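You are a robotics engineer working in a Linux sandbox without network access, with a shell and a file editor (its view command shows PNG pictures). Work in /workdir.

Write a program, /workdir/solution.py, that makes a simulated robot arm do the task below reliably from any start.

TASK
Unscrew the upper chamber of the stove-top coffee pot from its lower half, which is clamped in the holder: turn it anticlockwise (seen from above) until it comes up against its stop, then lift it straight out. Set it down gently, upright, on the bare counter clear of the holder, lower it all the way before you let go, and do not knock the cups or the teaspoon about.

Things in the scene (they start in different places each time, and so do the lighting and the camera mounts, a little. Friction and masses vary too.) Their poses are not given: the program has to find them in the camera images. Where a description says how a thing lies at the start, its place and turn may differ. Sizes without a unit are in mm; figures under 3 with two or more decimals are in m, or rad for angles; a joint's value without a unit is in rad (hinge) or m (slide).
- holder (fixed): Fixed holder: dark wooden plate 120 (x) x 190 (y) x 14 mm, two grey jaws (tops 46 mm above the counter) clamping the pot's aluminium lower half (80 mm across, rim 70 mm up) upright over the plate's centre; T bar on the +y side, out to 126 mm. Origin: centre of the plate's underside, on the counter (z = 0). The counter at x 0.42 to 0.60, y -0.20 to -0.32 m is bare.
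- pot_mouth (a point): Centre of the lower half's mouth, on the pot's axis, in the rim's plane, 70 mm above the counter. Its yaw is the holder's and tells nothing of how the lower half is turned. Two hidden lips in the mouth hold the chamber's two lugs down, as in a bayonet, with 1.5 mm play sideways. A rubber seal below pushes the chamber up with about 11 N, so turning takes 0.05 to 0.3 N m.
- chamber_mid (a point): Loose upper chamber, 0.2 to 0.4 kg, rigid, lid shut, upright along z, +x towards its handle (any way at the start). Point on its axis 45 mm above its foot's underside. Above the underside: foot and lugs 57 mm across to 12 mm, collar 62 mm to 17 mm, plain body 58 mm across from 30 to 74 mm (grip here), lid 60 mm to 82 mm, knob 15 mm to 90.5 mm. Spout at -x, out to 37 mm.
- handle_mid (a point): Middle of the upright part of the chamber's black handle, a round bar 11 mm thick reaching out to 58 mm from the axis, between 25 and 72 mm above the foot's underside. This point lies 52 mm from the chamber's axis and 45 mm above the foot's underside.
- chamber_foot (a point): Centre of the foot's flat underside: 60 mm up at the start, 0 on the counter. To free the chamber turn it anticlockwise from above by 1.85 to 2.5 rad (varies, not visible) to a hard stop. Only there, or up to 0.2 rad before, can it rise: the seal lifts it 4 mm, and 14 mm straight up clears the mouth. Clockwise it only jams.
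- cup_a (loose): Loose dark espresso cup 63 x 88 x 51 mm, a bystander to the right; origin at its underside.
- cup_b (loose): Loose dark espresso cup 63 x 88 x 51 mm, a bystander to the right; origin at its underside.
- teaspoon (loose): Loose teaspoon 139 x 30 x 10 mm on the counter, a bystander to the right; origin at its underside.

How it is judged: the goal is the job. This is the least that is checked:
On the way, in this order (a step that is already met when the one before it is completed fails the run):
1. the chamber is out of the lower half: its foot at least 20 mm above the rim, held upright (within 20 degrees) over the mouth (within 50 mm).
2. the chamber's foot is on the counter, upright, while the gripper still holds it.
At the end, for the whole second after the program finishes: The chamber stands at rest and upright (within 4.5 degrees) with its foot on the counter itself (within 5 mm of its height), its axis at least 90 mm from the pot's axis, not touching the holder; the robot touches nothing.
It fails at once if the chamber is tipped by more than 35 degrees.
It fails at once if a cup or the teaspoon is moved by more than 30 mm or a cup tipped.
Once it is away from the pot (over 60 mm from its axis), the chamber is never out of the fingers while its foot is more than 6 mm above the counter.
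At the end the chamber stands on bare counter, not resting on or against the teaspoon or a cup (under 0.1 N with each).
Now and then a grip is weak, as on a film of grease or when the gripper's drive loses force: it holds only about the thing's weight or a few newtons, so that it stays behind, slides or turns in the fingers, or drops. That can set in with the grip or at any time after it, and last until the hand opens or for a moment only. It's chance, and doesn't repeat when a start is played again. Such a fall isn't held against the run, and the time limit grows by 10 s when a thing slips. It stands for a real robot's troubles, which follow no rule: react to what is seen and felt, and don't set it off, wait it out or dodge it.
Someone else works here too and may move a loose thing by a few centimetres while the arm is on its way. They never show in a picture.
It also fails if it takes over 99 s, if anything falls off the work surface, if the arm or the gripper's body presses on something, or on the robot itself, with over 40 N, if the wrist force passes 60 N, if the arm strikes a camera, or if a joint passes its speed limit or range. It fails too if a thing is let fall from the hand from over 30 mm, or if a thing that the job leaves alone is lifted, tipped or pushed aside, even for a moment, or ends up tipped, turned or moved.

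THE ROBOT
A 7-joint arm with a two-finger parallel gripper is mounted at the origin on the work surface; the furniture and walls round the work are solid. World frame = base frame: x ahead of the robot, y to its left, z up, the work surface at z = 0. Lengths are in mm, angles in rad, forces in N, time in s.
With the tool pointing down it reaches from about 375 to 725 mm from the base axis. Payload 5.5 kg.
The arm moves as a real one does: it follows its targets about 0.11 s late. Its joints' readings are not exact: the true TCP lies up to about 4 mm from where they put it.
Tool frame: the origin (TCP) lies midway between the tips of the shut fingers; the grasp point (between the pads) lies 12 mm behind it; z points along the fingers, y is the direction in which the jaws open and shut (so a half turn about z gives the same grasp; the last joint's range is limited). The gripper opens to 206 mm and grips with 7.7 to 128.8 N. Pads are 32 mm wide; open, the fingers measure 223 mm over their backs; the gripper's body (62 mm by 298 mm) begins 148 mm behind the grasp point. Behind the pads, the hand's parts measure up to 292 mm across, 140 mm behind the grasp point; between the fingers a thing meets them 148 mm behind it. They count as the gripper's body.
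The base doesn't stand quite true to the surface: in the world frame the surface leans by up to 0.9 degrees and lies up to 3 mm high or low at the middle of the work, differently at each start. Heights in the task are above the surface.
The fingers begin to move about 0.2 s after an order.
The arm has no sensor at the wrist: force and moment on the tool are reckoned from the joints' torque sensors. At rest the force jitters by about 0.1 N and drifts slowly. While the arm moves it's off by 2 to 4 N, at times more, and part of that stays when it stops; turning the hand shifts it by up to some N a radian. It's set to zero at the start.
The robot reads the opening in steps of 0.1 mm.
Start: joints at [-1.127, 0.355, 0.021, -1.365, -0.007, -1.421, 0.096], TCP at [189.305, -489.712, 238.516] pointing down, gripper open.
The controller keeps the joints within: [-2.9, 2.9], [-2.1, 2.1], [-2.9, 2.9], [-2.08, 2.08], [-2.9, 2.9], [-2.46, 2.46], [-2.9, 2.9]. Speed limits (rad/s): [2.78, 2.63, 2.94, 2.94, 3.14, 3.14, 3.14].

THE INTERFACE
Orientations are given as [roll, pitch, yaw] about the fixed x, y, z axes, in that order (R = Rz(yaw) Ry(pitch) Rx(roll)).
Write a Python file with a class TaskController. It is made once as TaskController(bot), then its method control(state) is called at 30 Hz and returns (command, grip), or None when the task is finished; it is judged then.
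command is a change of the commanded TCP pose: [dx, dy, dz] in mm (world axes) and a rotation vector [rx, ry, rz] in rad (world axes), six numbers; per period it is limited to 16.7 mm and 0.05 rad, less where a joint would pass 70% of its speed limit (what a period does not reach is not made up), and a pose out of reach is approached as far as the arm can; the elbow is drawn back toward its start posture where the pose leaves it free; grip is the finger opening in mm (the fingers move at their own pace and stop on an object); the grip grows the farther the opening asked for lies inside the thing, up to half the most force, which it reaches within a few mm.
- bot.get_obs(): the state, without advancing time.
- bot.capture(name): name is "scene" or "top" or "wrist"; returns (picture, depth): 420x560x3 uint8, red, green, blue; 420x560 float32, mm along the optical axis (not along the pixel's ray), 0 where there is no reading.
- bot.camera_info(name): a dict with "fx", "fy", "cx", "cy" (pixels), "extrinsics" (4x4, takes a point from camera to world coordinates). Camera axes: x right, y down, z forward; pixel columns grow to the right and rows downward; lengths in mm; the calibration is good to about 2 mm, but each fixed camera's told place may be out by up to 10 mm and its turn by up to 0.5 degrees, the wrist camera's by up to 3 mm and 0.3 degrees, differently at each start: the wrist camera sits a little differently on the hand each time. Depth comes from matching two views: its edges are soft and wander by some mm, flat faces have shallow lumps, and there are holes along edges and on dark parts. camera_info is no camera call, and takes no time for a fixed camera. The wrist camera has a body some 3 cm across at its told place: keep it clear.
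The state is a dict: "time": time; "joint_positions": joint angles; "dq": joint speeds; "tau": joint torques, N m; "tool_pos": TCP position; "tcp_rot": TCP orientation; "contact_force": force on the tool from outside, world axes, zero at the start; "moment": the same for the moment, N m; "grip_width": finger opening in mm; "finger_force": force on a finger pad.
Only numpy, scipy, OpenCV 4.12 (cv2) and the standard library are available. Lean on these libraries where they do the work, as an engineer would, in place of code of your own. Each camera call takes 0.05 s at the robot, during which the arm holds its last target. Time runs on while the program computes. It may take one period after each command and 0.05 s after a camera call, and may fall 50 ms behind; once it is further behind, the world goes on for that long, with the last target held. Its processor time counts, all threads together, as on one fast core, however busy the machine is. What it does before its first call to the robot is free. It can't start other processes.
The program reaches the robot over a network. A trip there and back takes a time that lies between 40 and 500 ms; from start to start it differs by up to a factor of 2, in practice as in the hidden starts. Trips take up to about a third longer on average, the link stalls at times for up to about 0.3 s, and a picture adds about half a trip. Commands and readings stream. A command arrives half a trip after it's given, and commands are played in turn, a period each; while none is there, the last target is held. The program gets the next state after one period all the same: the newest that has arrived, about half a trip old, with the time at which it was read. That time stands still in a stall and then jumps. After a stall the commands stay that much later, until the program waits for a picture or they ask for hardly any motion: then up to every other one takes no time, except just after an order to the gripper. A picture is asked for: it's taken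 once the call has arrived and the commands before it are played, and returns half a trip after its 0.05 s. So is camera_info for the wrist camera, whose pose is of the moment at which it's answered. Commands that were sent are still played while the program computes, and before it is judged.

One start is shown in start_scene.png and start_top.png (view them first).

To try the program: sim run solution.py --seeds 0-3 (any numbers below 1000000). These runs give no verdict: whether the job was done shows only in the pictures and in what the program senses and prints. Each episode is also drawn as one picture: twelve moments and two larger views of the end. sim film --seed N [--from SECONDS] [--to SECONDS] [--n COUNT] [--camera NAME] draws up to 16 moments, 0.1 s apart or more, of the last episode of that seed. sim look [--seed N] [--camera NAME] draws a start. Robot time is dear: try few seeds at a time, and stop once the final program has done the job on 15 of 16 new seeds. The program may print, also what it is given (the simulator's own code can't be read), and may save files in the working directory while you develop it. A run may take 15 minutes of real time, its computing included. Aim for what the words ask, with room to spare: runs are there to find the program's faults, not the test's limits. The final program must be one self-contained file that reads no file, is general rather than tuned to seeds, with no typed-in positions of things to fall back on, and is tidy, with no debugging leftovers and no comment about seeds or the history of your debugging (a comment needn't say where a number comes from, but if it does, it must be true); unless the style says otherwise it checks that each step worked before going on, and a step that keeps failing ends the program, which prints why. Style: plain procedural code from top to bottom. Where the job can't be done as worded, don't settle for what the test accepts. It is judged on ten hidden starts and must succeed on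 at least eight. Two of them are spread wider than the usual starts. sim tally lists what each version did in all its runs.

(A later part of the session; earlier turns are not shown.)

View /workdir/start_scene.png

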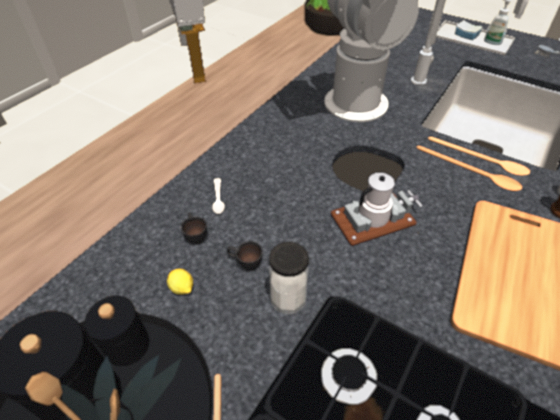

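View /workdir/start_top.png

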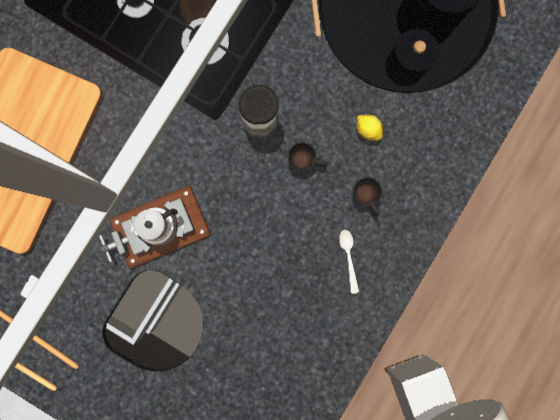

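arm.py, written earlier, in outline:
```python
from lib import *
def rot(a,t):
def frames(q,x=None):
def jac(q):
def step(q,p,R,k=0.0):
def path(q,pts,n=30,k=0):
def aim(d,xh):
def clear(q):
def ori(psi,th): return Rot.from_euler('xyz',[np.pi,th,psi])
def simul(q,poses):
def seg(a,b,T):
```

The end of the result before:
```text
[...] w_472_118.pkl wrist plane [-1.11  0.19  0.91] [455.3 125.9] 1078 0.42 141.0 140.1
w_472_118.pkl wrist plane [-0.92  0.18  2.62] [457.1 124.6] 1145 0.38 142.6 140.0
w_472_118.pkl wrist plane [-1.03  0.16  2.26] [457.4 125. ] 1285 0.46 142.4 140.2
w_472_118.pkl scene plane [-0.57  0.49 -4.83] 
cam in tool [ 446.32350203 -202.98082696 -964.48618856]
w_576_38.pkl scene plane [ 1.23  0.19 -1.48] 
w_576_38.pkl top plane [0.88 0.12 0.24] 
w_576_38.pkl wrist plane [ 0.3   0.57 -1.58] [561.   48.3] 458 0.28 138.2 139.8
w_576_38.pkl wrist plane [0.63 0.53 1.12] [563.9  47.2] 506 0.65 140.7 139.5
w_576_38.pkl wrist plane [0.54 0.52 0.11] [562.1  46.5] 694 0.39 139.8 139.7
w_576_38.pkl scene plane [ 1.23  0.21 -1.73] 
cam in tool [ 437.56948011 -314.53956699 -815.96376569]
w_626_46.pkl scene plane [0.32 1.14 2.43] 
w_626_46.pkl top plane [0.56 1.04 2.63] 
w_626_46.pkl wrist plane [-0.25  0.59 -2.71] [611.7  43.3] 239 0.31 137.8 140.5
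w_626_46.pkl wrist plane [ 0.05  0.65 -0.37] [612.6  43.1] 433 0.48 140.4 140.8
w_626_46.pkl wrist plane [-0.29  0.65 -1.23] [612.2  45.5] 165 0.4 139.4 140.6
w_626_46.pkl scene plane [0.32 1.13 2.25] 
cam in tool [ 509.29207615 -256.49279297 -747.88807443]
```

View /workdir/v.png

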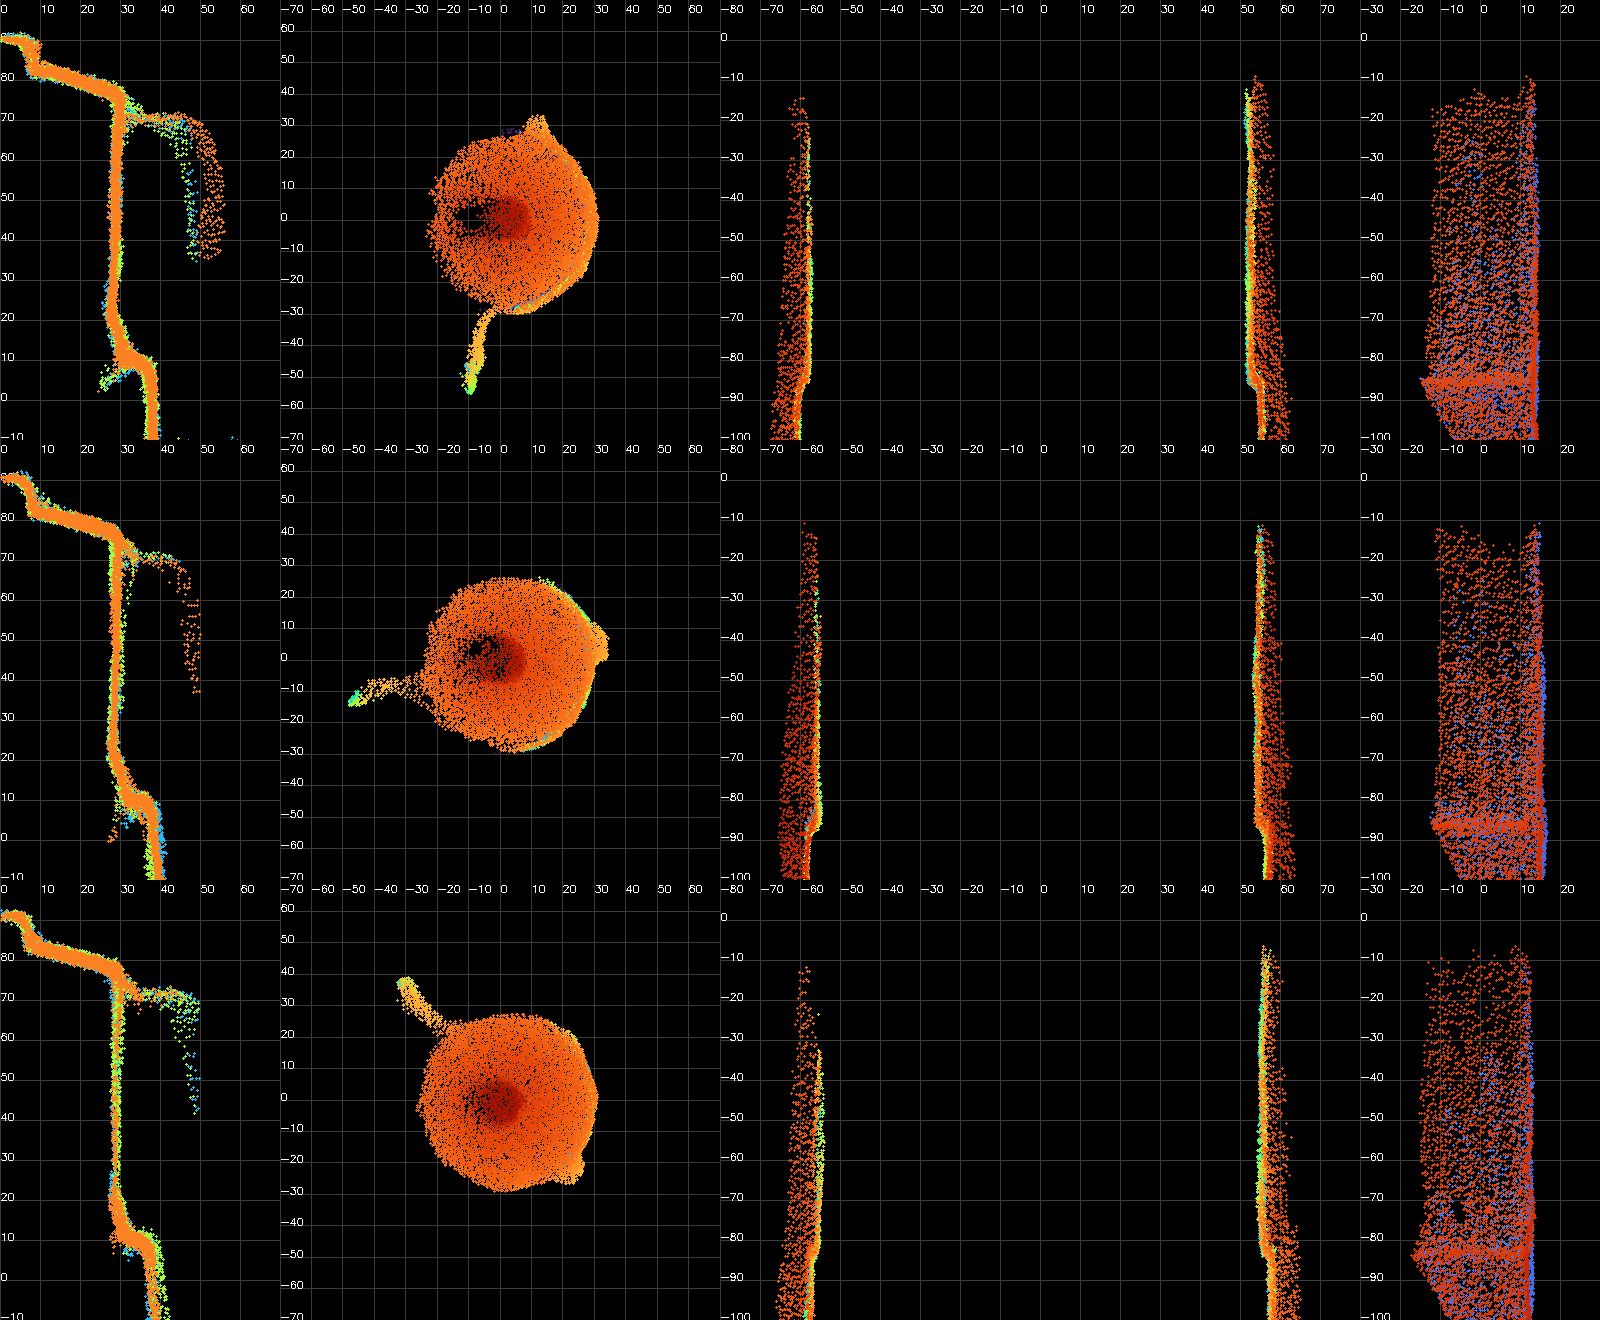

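```bash
cd /workdir; cat > t.py <<'E'
from arm import *
from multiprocessing import Pool
np.set_printoptions(suppress=True,linewidth=220)
log,pics=pickle.load(open('w_472_118.pkl','rb'))
for l in log[112:190:4]: print(round(l[0]['time'],2),(l[0]['tool_pos']-l[1]).round(2),l[0]['contact_force'].round(1),l[0]['moment'].round(2))
S=[189,-490,238,-1.2,0]
def ev(xy,lo=-1.4,hi=1.4):
    r=np.hypot(*xy);az=np.arctan2(xy[1],xy[0]);th=np.arcsin(np.clip((745-r)/469,0,.68))
    P=lambda z,d:[*xy,z,az+d,th]
    sp=(480,-235);a2=np.arctan2(sp[1],sp[0])
    segs=[('in',np.vstack([pseg(S,[r*np.cos(-.9),r*np.sin(-.9),190,-.9,th],1.5),pseg([r*np.cos(-.9),r*np.sin(-.9),190,-.9,th],P(175,0),2.5),seg(P(175,0),P(175,0),1)])),
     ('tohi',np.vstack([seg(P(175,0),P(175,hi),2.5),seg(P(175,hi),P(175,hi),1),seg(P(175,hi),P(95,hi),2),seg(P(95,hi),P(175,hi),2)])),
     ('tolo',np.vstack([seg(P(175,hi),P(175,lo),4),seg(P(175,lo),P(175,lo),1),seg(P(175,lo),P(95,lo),3)])),
     ('turn',np.vstack([np.linspace(P(95,lo),P(95,hi),170),seg(P(95,hi),P(140,hi),2)])),
     ('carry',seg(P(140,hi),[*sp,60,a2,th],4))]
    q=Q0;o=''
    A=[]
    for n,W in segs:
        Q=simul(q,W);q=Q[-1];A.append(Q);o+=' %s %4d'%(n,min(clear(x) for x in Q[::5]))
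    A=np.vstack(A)
    return '%-12s th %.2f'%(xy,th)+o+' q4 %.2f %.2f q6 %.2f q7 %.2f %.2f dq %.2f'%(A[:,3].min(),A[:,3].max(),A[:,5].min(),A[:,6].min(),A[:,6].max(),abs(np.diff(A,axis=0)).max()*30)
with Pool(4) as p:
    for o in p.map(ev,[(x,y) for x in(400,450,500,550,600,650,710) for y in(-80,40,170)]):print(o)
E
OMP_NUM_THREADS=1 python3 t.py
```

```text
4.17 [  6.41 -40.98   0.19] [ 2.7  4.8 -1.9] [ 0.48 -1.17  0.24]
4.31 [  5.28 -27.59   0.21] [ 2.5  5.5 -2.4] [ 0.59 -1.11  0.26]
4.44 [  2.4  -12.4    0.22] [ 1.8  4.7 -2.7] [ 0.59 -1.03  0.19]
4.57 [-0.34 -1.18  0.25] [ 2.3  6.  -2.9] [ 0.71 -1.04  0.18]
4.71 [-1.71 -0.8   0.58] [ 1.9  5.1 -2.8] [ 0.63 -1.04  0.3 ]
4.84 [-1.03 -2.94  1.55] [ 2.1  5.3 -1.9] [ 0.59 -1.11  0.39]
5.39 [-1.24 -1.1   1.51] [ 2.   5.3 -0.7] [ 0.59 -1.18  0.34]
5.52 [-4.9  -1.37  2.91] [ 1.9  5.3 -0.4] [ 0.59 -1.17  0.33]
5.66 [-8.02 -2.22  4.19] [ 0.6  5.2 -0.4] [ 0.57 -1.07  0.34]
5.79 [-8.84 -2.44  4.  ] [ 0.7  4.6 -0.2] [ 0.51 -1.06  0.3 ]
5.92 [-8.67 -2.26  3.43] [ 0.3  5.6 -1.1] [ 0.58 -1.    0.35]
6.06 [-8.49 -2.39  3.79] [ 0.5  5.  -0.9] [ 0.53 -0.93  0.34]
6.18 [-6.29 -1.97  3.54] [-0.1  5.  -1.3] [ 0.51 -0.82  0.33]
6.3 [-2.78 -1.14  2.11] [-0.6  5.7 -1.5] [ 0.55 -0.78  0.37]
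6.46 [-0.2  -0.55  0.65] [-0.4  5.7 -1.3] [ 0.54 -0.8   0.36]
6.59 [-0.57 -0.64  0.63] [ 0.2  5.7 -1.4] [ 0.54 -0.8   0.38]
7.09 [ 0.61 -0.4   1.87] [ 1.2  5.9 -1.4] [ 0.55 -0.84  0.4 ]
7.22 [ 1.59 -0.07  1.02] [ 1.4  5.4 -1.2] [ 0.51 -0.88  0.4 ]
7.37 [3.37 1.91 0.19] [ 1.3  4.9 -0.5] [ 0.47 -0.93  0.34]
7.5 [ 6.03  5.12 -0.54] [ 1.5  5.9 -0.9] [ 0.54 -0.96  0.3 ]
(400, -80)   th 0.75 in   66 tohi   -5 tolo   18 turn   21 carry   23 q4 -1.78 0.13 q6 -2.71 q7 -0.59 0.75 dq 33.79
(400, 40)    th 0.75 in   66 tohi   -8 tolo   12 turn   19 carry   20 q4 -1.79 0.18 q6 -2.66 q7 -0.58 0.91 dq 30.77
(400, 170)   th 0.72 in   66 tohi   -2 tolo   15 turn   26 carry   28 q4 -1.72 -0.14 q6 -2.56 q7 -0.64 0.81 dq 5.02
(450, -80)   th 0.66 in   66 tohi   -2 tolo   19 turn   22 carry   24 q4 -1.68 -0.22 q6 -2.29 q7 -0.70 0.87 dq 0.78
(450, 40)    th 0.68 in   66 tohi   -2 tolo   12 turn   23 carry   25 q4 -1.69 -0.16 q6 -2.33 q7 -0.68 0.86 dq 1.76
(450, 170)   th 0.60 in   66 tohi   -4 tolo   10 turn   19 carry   22 q4 -1.64 -0.49 q6 -2.12 q7 -0.76 0.94 dq 0.81
(500, -80)   th 0.53 in   66 tohi   -2 tolo   10 turn   18 carry   21 q4 -1.59 -0.64 q6 -2.10 q7 -0.83 1.01 dq 0.84
(500, 40)    th 0.55 in   66 tohi   -3 tolo   10 turn   18 carry   21 q4 -1.60 -0.65 q6 -2.10 q7 -0.81 1.00 dq 0.83
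(500, 170)   th 0.48 in   66 tohi   -2 tolo   11 turn   18 carry   21 q4 -1.55 -0.62 q6 -2.08 q7 -0.88 1.07 dq 0.86
(550, -80)   th 0.42 in   66 tohi    2 tolo   15 turn   20 carry   23 q4 -1.49 -0.59 q6 -2.05 q7 -0.94 1.14 dq 0.89
(550, 40)    th 0.43 in   66 tohi    0 tolo   14 turn   20 carry   23 q4 -1.50 -0.59 q6 -2.05 q7 -0.93 1.13 dq 0.88
(550, 170)   th 0.37 in   66 tohi    3 tolo   18 turn   22 carry   26 q4 -1.44 -0.57 q6 -2.03 q7 -0.99 1.19 dq 0.90
(600, -80)   th 0.30 in   66 tohi   11 tolo   26 turn   27 carry   31 q4 -1.37 -0.54 q6 -1.99 q7 -1.05 1.27 dq 0.93
(600, 40)    th 0.31 in   66 tohi    9 tolo   24 turn   26 carry   30 q4 -1.37 -0.54 q6 -2.00 q7 -1.04 1.26 dq 0.92
(600, 170)   th 0.26 in   66 tohi   14 tolo   31 turn   31 carry   35 q4 -1.37 -0.53 q6 -1.97 q7 -1.08 1.31 dq 0.94
(650, -80)   th 0.19 in   66 tohi   25 tolo   44 turn   39 carry   43 q4 -1.37 -0.51 q6 -1.92 q7 -1.14 1.38 dq 0.97
(650, 40)    th 0.20 in   66 tohi   23 tolo   42 turn   38 carry   42 q4 -1.37 -0.51 q6 -1.93 q7 -1.13 1.37 dq 0.96
(650, 170)   th 0.16 in   66 tohi   31 tolo   52 turn   45 carry   40 q4 -1.37 -0.50 q6 -1.90 q7 -1.16 1.41 dq 0.98
(710, -80)   th 0.07 in   66 tohi   53 tolo   73 turn   63 carry   32 q4 -1.49 -0.49 q6 -1.82 q7 -1.22 1.49 dq 1.01
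(710, 40)    th 0.07 in   66 tohi   51 tolo   71 turn   62 carry   33 q4 -1.47 -0.49 q6 -1.83 q7 -1.22 1.48 dq 1.01
(710, 170)   th 0.03 in   66 tohi   63 tolo   83 turn   72 carry   24 q4 -1.52 -0.49 q6 -1.79 q7 -1.24 1.52 dq 1.02
```

```bash
cd /workdir; cat > t.py <<'E'
from arm import *
from multiprocessing import Pool
S=[189,-490,238,-1.2,0]
def ev(xy,lo=-1.3,hi=1.25):
    r=np.hypot(*xy);az=np.arctan2(xy[1],xy[0]);th=np.arcsin(np.clip((755-r)/469,0,.65))
    P=lambda z,d:[*xy,z,az+d,th]
    sp=(470,-235);a2=np.arctan2(sp[1],sp[0])
    def carry(d):
        s=1.0 if d>0 else -1.0
        m=np.array(xy)+(np.array(sp)-xy)*135/np.linalg.norm(np.array(sp)-xy)
        M=[*m,135,np.arctan2(m[1],m[0])+s,th]
        return np.vstack([seg(P(135,d),M,1.5),seg(M,[*sp,55,a2+s,th],1.5),seg([*sp,55,a2+s,th],[*sp,30,a2+s,th],1.5),seg([*sp,30,a2+s,th],[*sp,130,a2+s,th],2)])
    segs=[('in',np.vstack([pseg(S,[r*np.cos(-.9),r*np.sin(-.9),180,-.9,th],1.5),pseg([r*np.cos(-.9),r*np.sin(-.9),180,-.9,th],P(175,0),2.5),seg(P(175,0),P(175,0),1)])),
     ('tohi',np.vstack([seg(P(175,0),P(92,1.14),2.5),seg(P(92,1.14),P(92,1.14),2),seg(P(92,1.14),P(92,hi),.5)])),
     ('tolo',np.vstack([seg(P(92,hi),P(175,0),2.5),seg(P(175,0),P(92,lo),2.5),seg(P(92,lo),P(92,lo),3)])),
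     ('liftlo',np.vstack([seg(P(92,lo),P(135,lo),2),seg(P(135,lo),P(92,lo),2)])),
     ('turn',np.vstack([np.linspace(P(92,lo),P(92,hi),130),seg(P(92,hi),P(135,hi),2)])),
     ('carry',carry(hi))]
    q=Q0;o=''
    A=[]
    for n,W in segs:
        Q=simul(q,W);q=Q[-1];A.append(Q);o+=' %s %3d'%(n,min(clear(x) for x in Q[::5]))
    for d in(-.01,.01,lo):
        q=simul(A[0][-1],seg(P(175,0),P(135,d),2))[-1];Q=simul(q,carry(d));o+=' %3d'%min(clear(x) for x in Q[::5]);A.append(Q)
    dq=max(abs(np.diff(a,axis=0)).max()*30 for a in A);A=np.vstack(A)
    return '%-12s th %.2f'%(xy,th)+o+' q4 %.2f %.2f q6 %.2f dq %.2f'%(A[:,3].min(),A[:,3].max(),A[:,5].min(),dq)
with Pool(4) as p:
    for o in p.map(ev,[(x,y) for x in(400,450,500,550,600,650,720) for y in(-80,40,170)]):print(o)
E
OMP_NUM_THREADS=1 python3 t.py
```

```text
(400, -80)   th 0.71 in  62 tohi  37 tolo  47 liftlo  54 turn  20 carry  25  86  86  38 q4 -1.71 -0.88 q6 -2.04 dq 0.64
(400, 40)    th 0.71 in  53 tohi  33 tolo  30 liftlo  10 turn  18 carry  22  72  55  24 q4 -1.72 -0.91 q6 -2.03 dq 0.62
(400, 170)   th 0.71 in  66 tohi  46 tolo  38 liftlo  18 turn  31 carry  36  63  46  31 q4 -1.63 -0.79 q6 -2.12 dq 0.71
(450, -80)   th 0.69 in  66 tohi  55 tolo  58 liftlo  57 turn  37 carry  43 116  93  44 q4 -1.57 -0.69 q6 -2.16 dq 0.73
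(450, 40)    th 0.70 in  66 tohi  55 tolo  41 liftlo  23 turn  36 carry  43  80  69  37 q4 -1.57 -0.70 q6 -2.17 dq 0.74
(450, 170)   th 0.62 in  66 tohi  49 tolo  37 liftlo  19 turn  32 carry  39  56  42  31 q4 -1.53 -0.66 q6 -2.14 dq 0.71
(500, -80)   th 0.56 in  66 tohi  48 tolo  37 liftlo  25 turn  32 carry  38  90  61  31 q4 -1.49 -0.62 q6 -2.12 dq 0.68
(500, 40)    th 0.57 in  66 tohi  48 tolo  35 liftlo  19 turn  30 carry  38  61  49  31 q4 -1.50 -0.63 q6 -2.12 dq 0.69
(500, 170)   th 0.50 in  66 tohi  45 tolo  35 liftlo  19 turn  30 carry  37  45  31  29 q4 -1.45 -0.59 q6 -2.10 dq 0.71
(550, -80)   th 0.44 in  66 tohi  47 tolo  37 liftlo  22 turn  32 carry  38  52  36  32 q4 -1.39 -0.55 q6 -2.07 dq 0.76
(550, 40)    th 0.45 in  66 tohi  47 tolo  36 liftlo  21 turn  31 carry  38  47  34  31 q4 -1.40 -0.56 q6 -2.08 dq 0.76
(550, 170)   th 0.39 in  66 tohi  47 tolo  39 liftlo  25 turn  34 carry  40  38  24  27 q4 -1.39 -0.53 q6 -2.05 dq 0.80
(600, -80)   th 0.32 in  66 tohi  51 tolo  45 liftlo  31 turn  38 carry  35  33  20  25 q4 -1.44 -0.50 q6 -2.02 dq 0.85
(600, 40)    th 0.33 in  66 tohi  50 tolo  44 liftlo  30 turn  37 carry  38  35  24  28 q4 -1.43 -0.50 q6 -2.02 dq 0.84
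(600, 170)   th 0.28 in  66 tohi  52 tolo  49 liftlo  36 turn  41 carry  29  18  19  19 q4 -1.46 -0.48 q6 -2.00 dq 0.87
(650, -80)   th 0.22 in  66 tohi  59 tolo  60 liftlo  47 turn  48 carry  15   4  12   2 q4 -1.54 -0.45 q6 -1.96 dq 0.92
(650, 40)    th 0.22 in  66 tohi  58 tolo  58 liftlo  46 turn  47 carry  17   6  14   4 q4 -1.53 -0.45 q6 -1.96 dq 0.91
(650, 170)   th 0.18 in  66 tohi  62 tolo  67 liftlo  54 turn  53 carry  11   3   8   1 q4 -1.55 -0.44 q6 -1.93 dq 0.94
(720, -80)   th 0.07 in  66 tohi  80 tolo  90 liftlo  85 turn  74 carry  -4  -6  -8  -8 q4 -1.65 -0.41 q6 -1.84 dq 0.98
(720, 40)    th 0.07 in  66 tohi  78 tolo  88 liftlo  83 turn  72 carry  -3  -5  -5  -7 q4 -1.64 -0.41 q6 -1.85 dq 0.98
(720, 170)   th 0.03 in  66 tohi  85 tolo  97 liftlo  97 turn  81 carry  -6  -6  -9  -8 q4 -1.66 -0.41 q6 -1.81 dq 0.98
```

```bash
cd /workdir; cat > solution.py <<'E'
"""Unscrew the upper chamber of a stove-top coffee pot and stand it on the counter.

A rack hangs over the counter at the height of the elbow. With the tool pointing
straight down at the pot the elbow would strike it, so the tool leans about the jaw
axis: that keeps the wrist far out and the elbow low, while the pads stay parallel
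to the chamber's axis. The lean has to point roughly away from the base, which
limits how far one grip can turn; the hand takes a fresh grip when it runs out.

A pose is [x, y, z, heading, lean]: the grasp point in the world, the direction in
which the tool leans, and how far it leans. Units are mm, rad, N and s.
"""
from types import SimpleNamespace

import numpy as np
from scipy import ndimage
from scipy.optimize import least_squares
from scipy.spatial import cKDTree
from scipy.spatial.transform import Rotation

DT = 1 / 30

# Arm and hand.
GRASP_BEHIND_TCP = 12.0
GRASP_TO_WRIST = 457.0
FINGER_FRONT = 13.0             # tool x of the fingers' faces on the camera's side
WRIST_REACH = 755.0             # farthest the wrist is put from the base axis
WRIST_NEAREST = 650.0           # nearer than this, the elbow comes close to the rack
MAX_LEAN = 0.7
SECTOR = (-1.3, 1.25)           # headings clear of the rack, from straight outward
OPEN_WIDE, OPEN, SHUT = 140.0, 90.0, 48.0

# Chamber; heights are above its foot's underside.
BODY_RADIUS = 29.0
GRIP_HEIGHT = 41.0
KNOB_HEIGHT = 90.5
HANDLE_SLACK = 0.33             # how far the handle may point off the jaws' mid-plane
STOP_RANGE = (1.85, 2.5)
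STOP_TORQUE = 1.0               # N m

# Holder and counter.
RIM_HEIGHT = 70.0
HOLDER_REACH = 135.0            # from the pot's axis; beyond it the chamber may go low
BARE_X, BARE_Y = (420.0, 600.0), (-320.0, -200.0)
CARRY_HEIGHT = 28.0

MAX_GRIPS = 7


class GiveUp(Exception):
    """The job cannot go on; the message says why."""


# ---------------------------------------------------------------- motion

def wrap(angle):
    return (angle + np.pi) % (2 * np.pi) - np.pi


def azimuth(point):
    return np.arctan2(point[1], point[0])


def lean_at(point):
    """The lean that puts the wrist at its full reach when the heading is outward."""
    room = (WRIST_REACH - np.hypot(point[0], point[1])) / GRASP_TO_WRIST
    return np.arcsin(np.clip(room, 0.0, np.sin(MAX_LEAN)))


def heading_at(point, lean, side):
    """The most outward heading, to the given side, that keeps the wrist within reach."""
    radius, offset = np.hypot(point[0], point[1]), max(GRASP_TO_WRIST * np.sin(lean), 1.0)
    cosine = ((WRIST_REACH - 20) ** 2 - radius ** 2 - offset ** 2) / (2 * radius * offset)
    return azimuth(point) + side * np.arccos(np.clip(cosine, np.cos(SECTOR[1]), 1.0))


def send(arm, pose):
    """Command one period's move to the pose."""
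    arm.pose = np.array(pose, float)
    arm.slope += 0.1 * (np.cross([0, 0, 1], arm.up) - arm.slope)
    turn = Rotation.from_rotvec(arm.slope) * Rotation.from_euler("xyz", [np.pi, pose[4], pose[3]])
    tcp = arm.pose[:3] + turn.apply([0, 0, GRASP_BEHIND_TCP])
    command = np.r_[tcp - arm.tcp, (turn * arm.turn.inv()).as_rotvec()]
    arm.tcp, arm.turn = tcp, turn
    yield command, arm.grip


def hold(arm, seconds):
    for _ in range(round(seconds / DT)):
        yield from send(arm, arm.pose)


def move(arm, goal, speed=250.0, abort=None):
    """Move smoothly to a pose, on an arc about the base. False if abort() cut it short."""
    def polar(pose):
        return np.r_[np.hypot(pose[0], pose[1]), azimuth(pose), pose[2:]]

    start, end = polar(arm.pose), polar(goal)
    seconds = max(0.5, np.linalg.norm(goal[:3] - arm.pose[:3]) / speed,
                  abs(goal[3] - arm.pose[3]) / 0.65, abs(goal[4] - arm.pose[4]) / 0.45)
    for s in np.linspace(0, 1, round(seconds / DT) + 1)[1:]:
        if abort and abort():
            return False
        radius, angle, *rest = start + (end - start) * s * s * (3 - 2 * s)
        yield from send(arm, [radius * np.cos(angle), radius * np.sin(angle), *rest])
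    return True


def raised(arm, height):
    return arm.pose + np.r_[height * arm.up, 0, 0]


def set_opening(arm, width):
    arm.grip = width
    for _ in range(round(3.0 / DT)):
        if abs(arm.state["grip_width"] - width) < 3:
            return
        yield from send(arm, arm.pose)
    raise GiveUp("the fingers do not reach their opening")


def wrench(arm):
    """Force and moment on the tool, averaged over the last few readings."""
    return np.mean(arm.wrenches[-3:], axis=0)


def give_way(arm, zero, vertical=True):
    """One period's change of pose that eases the force on the tool."""
    force = (wrench(arm) - zero)[:3] * [1, 1, vertical]
    excess = force * max(0.0, 1 - 3.0 / max(np.linalg.norm(force), 1e-6))
    return np.r_[0.25 * DT * excess, 0, 0]


# ---------------------------------------------------------------- vision

def take_points(arm, camera):
    """World points and their colours, without holes and soft depth edges."""
    picture, depth = arm.bot.capture(camera)
    info = arm.bot.camera_info(camera)
    jump = ndimage.maximum_filter(depth, 3) - ndimage.minimum_filter(depth, 3)
    rows, cols = np.nonzero((depth > 0) & (jump < (14 if camera == "wrist" else 30)))
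    z = depth[rows, cols]
    local = np.c_[(cols - info["cx"]) / info["fx"] * z, (rows - info["cy"]) / info["fy"] * z, z]
    extrinsics = np.asarray(info["extrinsics"])
    return local @ extrinsics[:3, :3].T + extrinsics[:3, 3], picture[rows, cols].astype(float)


def distance_xy(points, centre):
    return np.hypot(points[..., 0] - centre[0], points[..., 1] - centre[1])


def fit_counter(points, centre, radius):
    """The counter's plane near a place, as (unit normal, offset along it)."""
    near = points[(distance_xy(points, centre) < radius) & (abs(points[:, 2]) < 35)]
    if len(near) < 300:
        raise GiveUp("the counter is not in view")
    near = near[::max(1, len(near) // 1500)]
    design = np.c_[near[:, :2] - centre[:2], np.ones(len(near))]
    a, b, c = least_squares(lambda k: design @ k - near[:, 2], [0, 0, np.percentile(near[:, 2], 35)],
                            loss="cauchy", f_scale=1.5).x
    normal = np.array([-a, -b, 1.0]) / np.sqrt(1 + a * a + b * b)
    return normal, normal @ [centre[0], centre[1], c]


def find_pot(arm):
    """Rough place of the pot: the pot-high thing with the most dark red wood round it."""
    points, colours = take_points(arm, "scene")
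    radius = distance_xy(points, [0, 0])
    in_reach = (radius > 300) & (radius < 820) & (points[:, 0] > 250)
    points, colours = points[in_reach], colours[in_reach]
    normal, offset = fit_counter(points, np.median(points, axis=0), 400)
    height = points @ normal - offset
    red, green, blue = colours.T
    wood = points[(abs(height - 14) < 12) & (red > 1.35 * green) & (red > 1.6 * blue)]
    tall = points[(height > 115) & (height < 160), :2]
    if not len(tall) or not len(wood):
        return None
    size = cKDTree(tall).query_ball_point(tall, 25, return_length=True)
    wood_round = cKDTree(wood[:, :2]).query_ball_point(tall, 100, return_length=True)
    best = np.argmax(wood_round * (size > 30))
    if size[best] <= 30 or wood_round[best] < 60:
        return None
    return np.median(tall[distance_xy(tall, tall[best]) < 60], axis=0)


def wrist_points(arm):
    """The wrist camera's points in the world and in the tool frame."""
    points, _ = take_points(arm, "wrist")
    state = arm.bot.get_obs()
    tool = Rotation.from_euler("xyz", state["tcp_rot"]).as_matrix()
    points = points - tool @ arm.camera_error
    return points, (points - state["tool_pos"]) @ tool


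def calibrate_wrist_camera(arm):
    """Find the camera's mounting error from where it sees the open fingers."""
    x, y, z = wrist_points(arm)[1].T
    half = arm.state["grip_width"] / 2
    finger = (z > -78) & (z < -35) & (abs(x) < 25) & (abs(abs(y) - half) < 15)
    pads = [y[finger & (abs(x) < 6) & (y * side > 0)] for side in (-1, 1)]
    if min(map(len, pads)) < 30:
        raise GiveUp("the wrist camera does not see the fingers")
    middle = np.mean([np.median(pad) for pad in pads])
    front = np.percentile(x[finger & (x > 0)], 85)
    arm.camera_error = np.array([front - FINGER_FRONT, middle, 0.0])
    print("camera", front, middle, np.median(pads[1]) - np.median(pads[0]))


def chamber_coordinates(points, fit):
    """Height along the chamber's axis and offset from it; fit is [foot, axis slopes]."""
    axis = np.r_[fit[3:], 1.0] / np.linalg.norm(np.r_[fit[3:], 1.0])
    height = (points - fit[:3]) @ axis
    return height, points - fit[:3] - np.outer(height, axis)


def surface_distance(points, fit):
    """Distance of the points outside the chamber's body and its conical lid."""
    height, radial = chamber_coordinates(points, fit)
    radius = np.linalg.norm(radial, axis=1)
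    return np.maximum(radius - BODY_RADIUS, height - (85.5 - 0.3 * radius))


def see_chamber(arm, near, search=60.0):
    """Fit the chamber to a wrist picture. None if no standing chamber is near that place."""
    points, in_tool = wrist_points(arm)
    up, offset = fit_counter(points, near, 260)
    hand = (in_tool[:, 2] < -110) | ((in_tool[:, 2] < 8) & (abs(in_tool[:, 0]) < 22)
                                     & (abs(in_tool[:, 1]) > arm.state["grip_width"] / 2 - 4))
    points = points[~hand & (distance_xy(points, near) < search + 60)]
    above_counter = points @ up - offset
    candidates = (distance_xy(points, near) < search) & (above_counter > RIM_HEIGHT + 4)
    if candidates.sum() < 150:
        return None
    top = np.percentile(above_counter[candidates], 90)
    lid = np.median(points[candidates & (above_counter > top - 7)], axis=0)
    fit = np.r_[lid - 80 * up, up[:2]]

    for margin, stiffness in ((20.0, 1000.0), (8.0, 10.0), (4.0, 10.0)):
        height, radial = chamber_coordinates(points, fit)
        shell = points[(height > 28) & (np.linalg.norm(radial, axis=1) > 11)
                       & (abs(surface_distance(points, fit)) < margin)]
        if len(shell) < 150:
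            return None
        shell = shell[::max(1, len(shell) // 800)]
        result = least_squares(
            lambda k: np.r_[surface_distance(shell, k), stiffness * (k[3:] - up[:2])], fit,
            x_scale=[1, 1, 1, 0.02, 0.02], loss="soft_l1", f_scale=0.7, max_nfev=20)
        fit = result.x
    if np.median(abs(result.fun)) > 1.2:
        return None

    height, radial = chamber_coordinates(points, fit)
    radius = np.linalg.norm(radial, axis=1)
    handle = radial[(radius > 39) & (radius < 62) & (height > 35) & (height < 78)]
    axis = np.r_[fit[3:], 1.0] / np.linalg.norm(np.r_[fit[3:], 1.0])
    middle = fit[:3] + 65 * axis
    seen = SimpleNamespace(
        foot=middle - 65 * up, axis=axis, up=up, height=fit[:3] @ up - offset,
        tilt=np.arccos(min(1.0, axis @ up)),
        handle=azimuth(np.median(handle, axis=0)) if len(handle) >= 8 else None)
    print("seen", round(arm.state["time"], 1), seen.foot.round(1), "h %.1f tilt %.3f" % (seen.height, seen.tilt), seen.handle, len(handle), np.median(abs(result.fun)).round(2), up.round(4))
    return seen


def choose_spot(arm, lean):
    """A place on the bare counter with room round it, where the elbow clears the rack."""
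    centre = np.array([np.mean(BARE_X), np.mean(BARE_Y)])
    things = []
    for camera in ("scene", "top"):
        points, colours = take_points(arm, camera)
        normal, offset = fit_counter(points, centre, 400)
        near = distance_xy(points, centre) < 260
        points, brightness = points[near], colours[near].mean(axis=1)
        height = points @ normal - offset
        flat = abs(height) < 14
        shiny = flat & (brightness > 2.0 * np.percentile(brightness[flat], 70))
        found = points[shiny | ((height > 14) & (height < 60)), :2]
        if len(found):
            things.append(found[cKDTree(found).query_ball_point(found, 8, return_length=True) >= 6])
    inset = BODY_RADIUS + 2
    spots = np.mgrid[BARE_X[0] + inset:BARE_X[1] - inset:6,
                     BARE_Y[0] + inset:BARE_Y[1] - inset:6].reshape(2, -1).T
    room = cKDTree(np.vstack([arm.pot[None, :2], *things])).query(spots)[0]
    wrist_short = WRIST_NEAREST - distance_xy(spots, [0, 0]) - GRASP_TO_WRIST * np.sin(lean)
    cost = (2 * np.maximum(0, 105 - room) + np.maximum(0, wrist_short)
            + 0.05 * distance_xy(spots, arm.pot))
    best = np.argmin(cost)
    print("spot", spots[best], room[best], wrist_short[best])
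    if room[best] < 65:
        raise GiveUp("there is no free place on the bare counter")
    return spots[best]


# ---------------------------------------------------------------- steps of the job

def survey(arm, place, foot_height):
    """Look at the chamber from above, with the hand open, until its handle is seen too."""
    arm.grip = OPEN_WIDE
    for swing in (0.0, -0.5, 0.5):
        yield from move(arm, np.r_[place[:2], foot_height + KNOB_HEIGHT + 35,
                                   azimuth(place) + swing, lean_at(place)])
        yield from hold(arm, 0.5)
        chamber = see_chamber(arm, place, search=90.0)
        if chamber and chamber.handle is not None:
            return chamber
    raise GiveUp("no standing chamber is to be seen")


def take_hold(arm, chamber, heading):
    """Close the fingers on the chamber's body. True if they hold it."""
    def grasp_pose(foot, clearance):
        return np.r_[foot + (GRIP_HEIGHT + clearance) * arm.up, heading, lean_at(chamber.foot)]

    yield from move(arm, grasp_pose(chamber.foot, 40))
    yield from set_opening(arm, OPEN)
    yield from hold(arm, 0.3)
    closer = see_chamber(arm, chamber.foot)
    if closer is None or distance_xy(closer.foot, chamber.foot) > 10:
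        return False
    zero = wrench(arm)
    if not (yield from move(arm, grasp_pose(closer.foot, 0), 45.0,
                            lambda: np.linalg.norm((wrench(arm) - zero)[:3]) > 15)):
        return False
    yield from set_opening(arm, 2 * BODY_RADIUS + 12)
    yield from hold(arm, 0.3)
    arm.zero = wrench(arm)
    for width in np.r_[np.linspace(arm.grip, SHUT, 30), [SHUT] * 18]:
        arm.grip = width
        yield from send(arm, arm.pose + give_way(arm, arm.zero))
    return holding(arm)


def holding(arm):
    return abs(arm.state["grip_width"] - 2 * BODY_RADIUS) < 4 and arm.state["finger_force"] > 20


def turn_to_stop(arm, turned, last_heading):
    """Turn anticlockwise. True once the stop is felt, False if this grip gets no farther."""
    def torque():
        return -(wrench(arm) - arm.zero)[3:] @ arm.up

    start, rate, history = arm.pose[3], 0.0, [torque()]
    while torque() - np.median(history[-60:]) < STOP_TORQUE:
        so_far = turned + arm.pose[3] - start
        if arm.pose[3] >= last_heading or so_far > STOP_RANGE[1] + 0.35 or not holding(arm):
            return False
        wanted = 0.45 if so_far < STOP_RANGE[0] - 0.2 else 0.2
        rate += np.clip(wanted - rate, -0.8 * DT, 0.8 * DT)
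        history.append(torque())
        yield from send(arm, arm.pose + give_way(arm, arm.zero) + [0, 0, 0, rate * DT, 0])

    print("stop", turned + arm.pose[3] - start)
    running = np.median(history[-60:])
    for _ in range(round(0.5 / DT)):
        yield from send(arm, arm.pose + give_way(arm, arm.zero))
    for _ in range(round(2.0 / DT)):
        if torque() - running < 0.3:
            break
        yield from send(arm, arm.pose + give_way(arm, arm.zero) - [0, 0, 0, 0.08 * DT, 0])
    return True


def slip_in_hand(arm):
    """How far the chamber has sunk in the fingers, and what was seen of it."""
    yield from hold(arm, 0.3)
    chamber = see_chamber(arm, arm.pose[:3])
    if chamber is None:
        return np.inf, None
    return (arm.pose[:3] - chamber.foot) @ arm.up - GRIP_HEIGHT, chamber


def lift_out(arm):
    """Draw the chamber up through the mouth, giving way sideways. False if it is stuck."""
    risen = 0.0
    while risen < 18:
        if -(wrench(arm) - arm.zero)[:3] @ arm.up > 22:
            yield from move(arm, raised(arm, -risen))
            return False
        rise = (6.0 if risen < 7 else 14.0) * DT
        risen += rise
        yield from send(arm, raised(arm, rise) + give_way(arm, arm.zero, vertical=False))
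    return True


def lower_to_touch(arm, gap):
    """Lower the chamber, whose foot is about gap above something, until it is felt to rest."""
    if gap > 10:
        yield from move(arm, raised(arm, 8 - gap), 35.0)
    yield from hold(arm, 0.3)
    zero = wrench(arm)
    for _ in range(round((min(gap, 10) + 8) / (6.0 * DT))):
        if (wrench(arm) - zero)[:3] @ arm.up > 6:
            return True
        yield from send(arm, raised(arm, -6.0 * DT))
    return False


def let_go(arm, rise):
    yield from set_opening(arm, OPEN)
    yield from move(arm, raised(arm, rise), 80.0)


def carry(arm, spot, height):
    """Carry the chamber, foot at that height, to just over the spot. False if the grip fails."""
    lean = arm.pose[4]
    side = 1.0 if arm.pose[3] > azimuth(arm.pose) else -1.0
    low = arm.pose[2] - height + CARRY_HEIGHT
    stages = [(spot, low)]
    if distance_xy(arm.pose, arm.pot) < HOLDER_REACH:
        away = spot - arm.pot[:2]
        stages.insert(0, (arm.pot[:2] + HOLDER_REACH * away / np.linalg.norm(away), arm.pose[2]))
    for place, z in stages:
        goal = np.r_[place, z, heading_at(place, lean, side), lean]
        if not (yield from move(arm, goal, 120.0, lambda: arm.state["grip_width"] < SHUT + 3)):
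            return False
    return True


def job(arm):
    for _ in range(3):
        place = find_pot(arm)
        if place is not None:
            break
    else:
        raise GiveUp("the pot is not to be seen")

    # Stretch out first, then swing round under the rack.
    arm.grip = OPEN_WIDE
    bearing = azimuth(arm.pose) + 0.3
    yield from move(arm, np.r_[np.linalg.norm(place) * np.array([np.cos(bearing), np.sin(bearing)]),
                               200.0, bearing, lean_at(place)])
    calibrate_wrist_camera(arm)
    chamber = yield from survey(arm, place, RIM_HEIGHT - 10)
    arm.pot, arm.up = chamber.foot, chamber.up
    first_handle, at_stop = chamber.handle, False

    for _ in range(MAX_GRIPS):
        in_pot = distance_xy(chamber.foot, arm.pot) < 15
        outward = azimuth(chamber.foot)
        heading = outward + SECTOR[0] + max(0.0, (chamber.handle - outward - SECTOR[0] + HANDLE_SLACK) % np.pi - 2 * HANDLE_SLACK)
        gripped = yield from take_hold(arm, chamber, heading)
        if gripped and in_pot:
            turned = (chamber.handle - first_handle + 1) % (2 * np.pi) - 1
            at_stop = yield from turn_to_stop(arm, turned, outward + SECTOR[1])
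            if at_stop:
                ok = yield from lift_out(arm)
                if ok:
                    slip, seen = yield from slip_in_hand(arm)
                    yield from move(arm, raised(arm, RIM_HEIGHT + 30 - seen.height), 40.0)
                    spot = choose_spot(arm, arm.pose[4])
                    slip, seen = yield from slip_in_hand(arm)
                    yield from carry(arm, spot, seen.height)
                    slip, seen = yield from slip_in_hand(arm)
                    yield from lower_to_touch(arm, seen.height)
                    slip, seen = yield from slip_in_hand(arm)
                    yield from let_go(arm, 80)
                    see_chamber(arm, spot)
                    return
        yield from let_go(arm, 0)
        yield from set_opening(arm, OPEN_WIDE)
        chamber = yield from survey(arm, chamber.foot, chamber.foot[2])
    raise GiveUp("the chamber is not on the counter after %d grips" % MAX_GRIPS)


class TaskController:
    def __init__(self, bot):
        state = bot.get_obs()
        tcp = np.array(state["tool_pos"], float)
        self.arm = SimpleNamespace(
            bot=bot, state=state, wrenches=[], zero=np.zeros(6), grip=state["grip_width"],
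            tcp=tcp, turn=Rotation.from_euler("xyz", state["tcp_rot"]),
            pose=np.r_[tcp + [0, 0, GRASP_BEHIND_TCP], state["tcp_rot"][2], 0.0],
            up=np.array([0.0, 0.0, 1.0]), slope=np.zeros(3), camera_error=np.zeros(3), pot=None)
        self.steps = job(self.arm)

    def control(self, state):
        self.arm.state = state
        self.arm.wrenches.append(np.r_[state["contact_force"], state["moment"]])
        try:
            return next(self.steps, None)
        except GiveUp as reason:
            print("Giving up:", reason)
            return None
E
cat > tail.py <<'E'

import pickle as _pk
_TC=TaskController
class _Bot:
    def __init__(s,b): s.b=b;s.pics=[]
    def get_obs(s): return s.b.get_obs()
    def capture(s,n): s.a=s.b.capture(n);return s.a
    def camera_info(s,n):
        c=s.b.camera_info(n);s.pics.append((n,s.a,c,s.b.get_obs()));return c
class TaskController(_TC):
    def __init__(s,bot):
        s.b=_Bot(bot);s.log=[];super().__init__(s.b)
    def control(s,st):
        r=None
        try:
            r=super().control(st)
        finally:
            s.log.append((dict(st),s.arm.pose.copy(),s.arm.tcp.copy(),s.arm.grip))
            if r is None:
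                n='/workdir/logs/%d_%d.pkl'%tuple(s.b.pics[0][2]['extrinsics'][:2,3]*[10,-10]);print(n)
                _pk.dump((s.log,s.b.pics),open(n,'wb'))
        return r
E
mkdir -p logs; cat solution.py tail.py > dev.py; sim run dev.py --seeds 1-2
```

```text
seed 1: ran (46.36 s, 0.7 s of it while the program computed)
  peaks (forces smoothed over 0.04 s; joint_speed as a share of its limit): {'wrist_N': 28.63, 'joint_speed': 0.26}
  printed:
    camera 13.74099542024158 -2.5042449925420556 139.7743454474986
    seen 4.5 [453.7 123.4  61.9] h 60.1 tilt 0.019 -1.7417367676600404 144 0.48 [ 0.0217 -0.0018  0.9998]
    seen 7.1 [456.5 119.2  62.4] h 59.9 tilt 0.014 None 2 0.5 [0.0196 0.0018 0.9998]
    seen 16.3 [453.8 122.4  63.3] h 60.1 tilt 0.003 -1.290615596470865 289 0.41 [ 0.0203 -0.0026  0.9998]
    seen 19.7 [455.1 126.8  63.5] h 59.7 tilt 0.004 -1.3404600450452309 829 0.41 [ 0.017  -0.0071  0.9998]
    stop 2.2470100600780665
    seen 33.3 [454.6 122.7  80.4] h 77.6 tilt 0.027 0.29273405538613595 1117 0.39 [2.040e-02 1.000e-04 9.998e-01]
    spot [ 451. -235.] 146.35112141050817 -143.52220680183643
    seen 35.2 [455.5 122.9 103. ] h 100.2 tilt 0.019 0.2955816109346056 1095 0.43 [2.000e-02 5.000e-04 9.998e-01]
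    seen 38.9 [ 451.  -235.4   30.4] h 28.0 tilt 0.023 -0.029815226535877173 1144 0.43 [ 0.0187 -0.0036  0.9998]
    seen 42.5 [ 450.2 -235.1    3. ] h 0.6 tilt 0.010 -0.026776916951788708 1082 0.41 [ 0.0188 -0.0039  0.9998]
    seen 44.5 [ 450.4 -235.3    4.8] h 0.3 tilt 0.014 -0.023327483511262948 636 0.44 [ 0.0184 -0.0051  0.9998]
    /workdir/logs/13153_1660.pkl
seed 2: ran (37.78 s, 0.52 s of it while the program computed)
  peaks (forces smoothed over 0.04 s; joint_speed as a share of its limit): {'wrist_N': 52.45, 'joint_speed': 0.57}
  printed:
    camera 12.368380348225688 0.3266856738968187 140.941140488477
    seen 4.3 [612.4  44.6  58.3] h 60.7 tilt 0.005 2.259943100671459 160 0.44 [ 0.0039 -0.0108  0.9999]
    seen 7.7 [614.6  47.5  60.5] h 61.0 tilt 0.018 2.363927863295932 61 0.49 [ 0.0053 -0.0148  0.9999]
    stop 2.4392222222222237
    seen 23.9 [611.4  43.5  78.8] h 79.8 tilt 0.009 -1.6495540504950394 33 0.43 [ 2.000e-04 -1.010e-02  9.999e-01]
    spot [ 547. -235.] 105.14659321548015 -86.30152635545085
    seen 25.8 [611.1  43.7  99.5] h 101.0 tilt 0.017 None 6 0.43 [ 0.001  -0.0105  0.9999]
    seen 29.8 [ 546.4 -233.1   23.6] h 27.8 tilt 0.025 -2.9446567874839915 31 0.47 [ 0.0044 -0.0132  0.9999]
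    seen 33.6 [ 547.  -234.    -2.5] h 0.9 tilt 0.017 -2.9562606038319714 35 0.42 [ 0.0022 -0.0129  0.9999]
    seen 35.8 [ 546.9 -233.7   -1. ] h 0.6 tilt 0.019 -2.9765809561790295 59 0.46 [ 0.0029 -0.0128  0.9999]
    /workdir/logs/12794_1917.pkl
seed 1 drawn, picture: /workdir/pics/film_12_1.png
seed 2 drawn, picture: /workdir/pics/film_12_2.png
2 run
```

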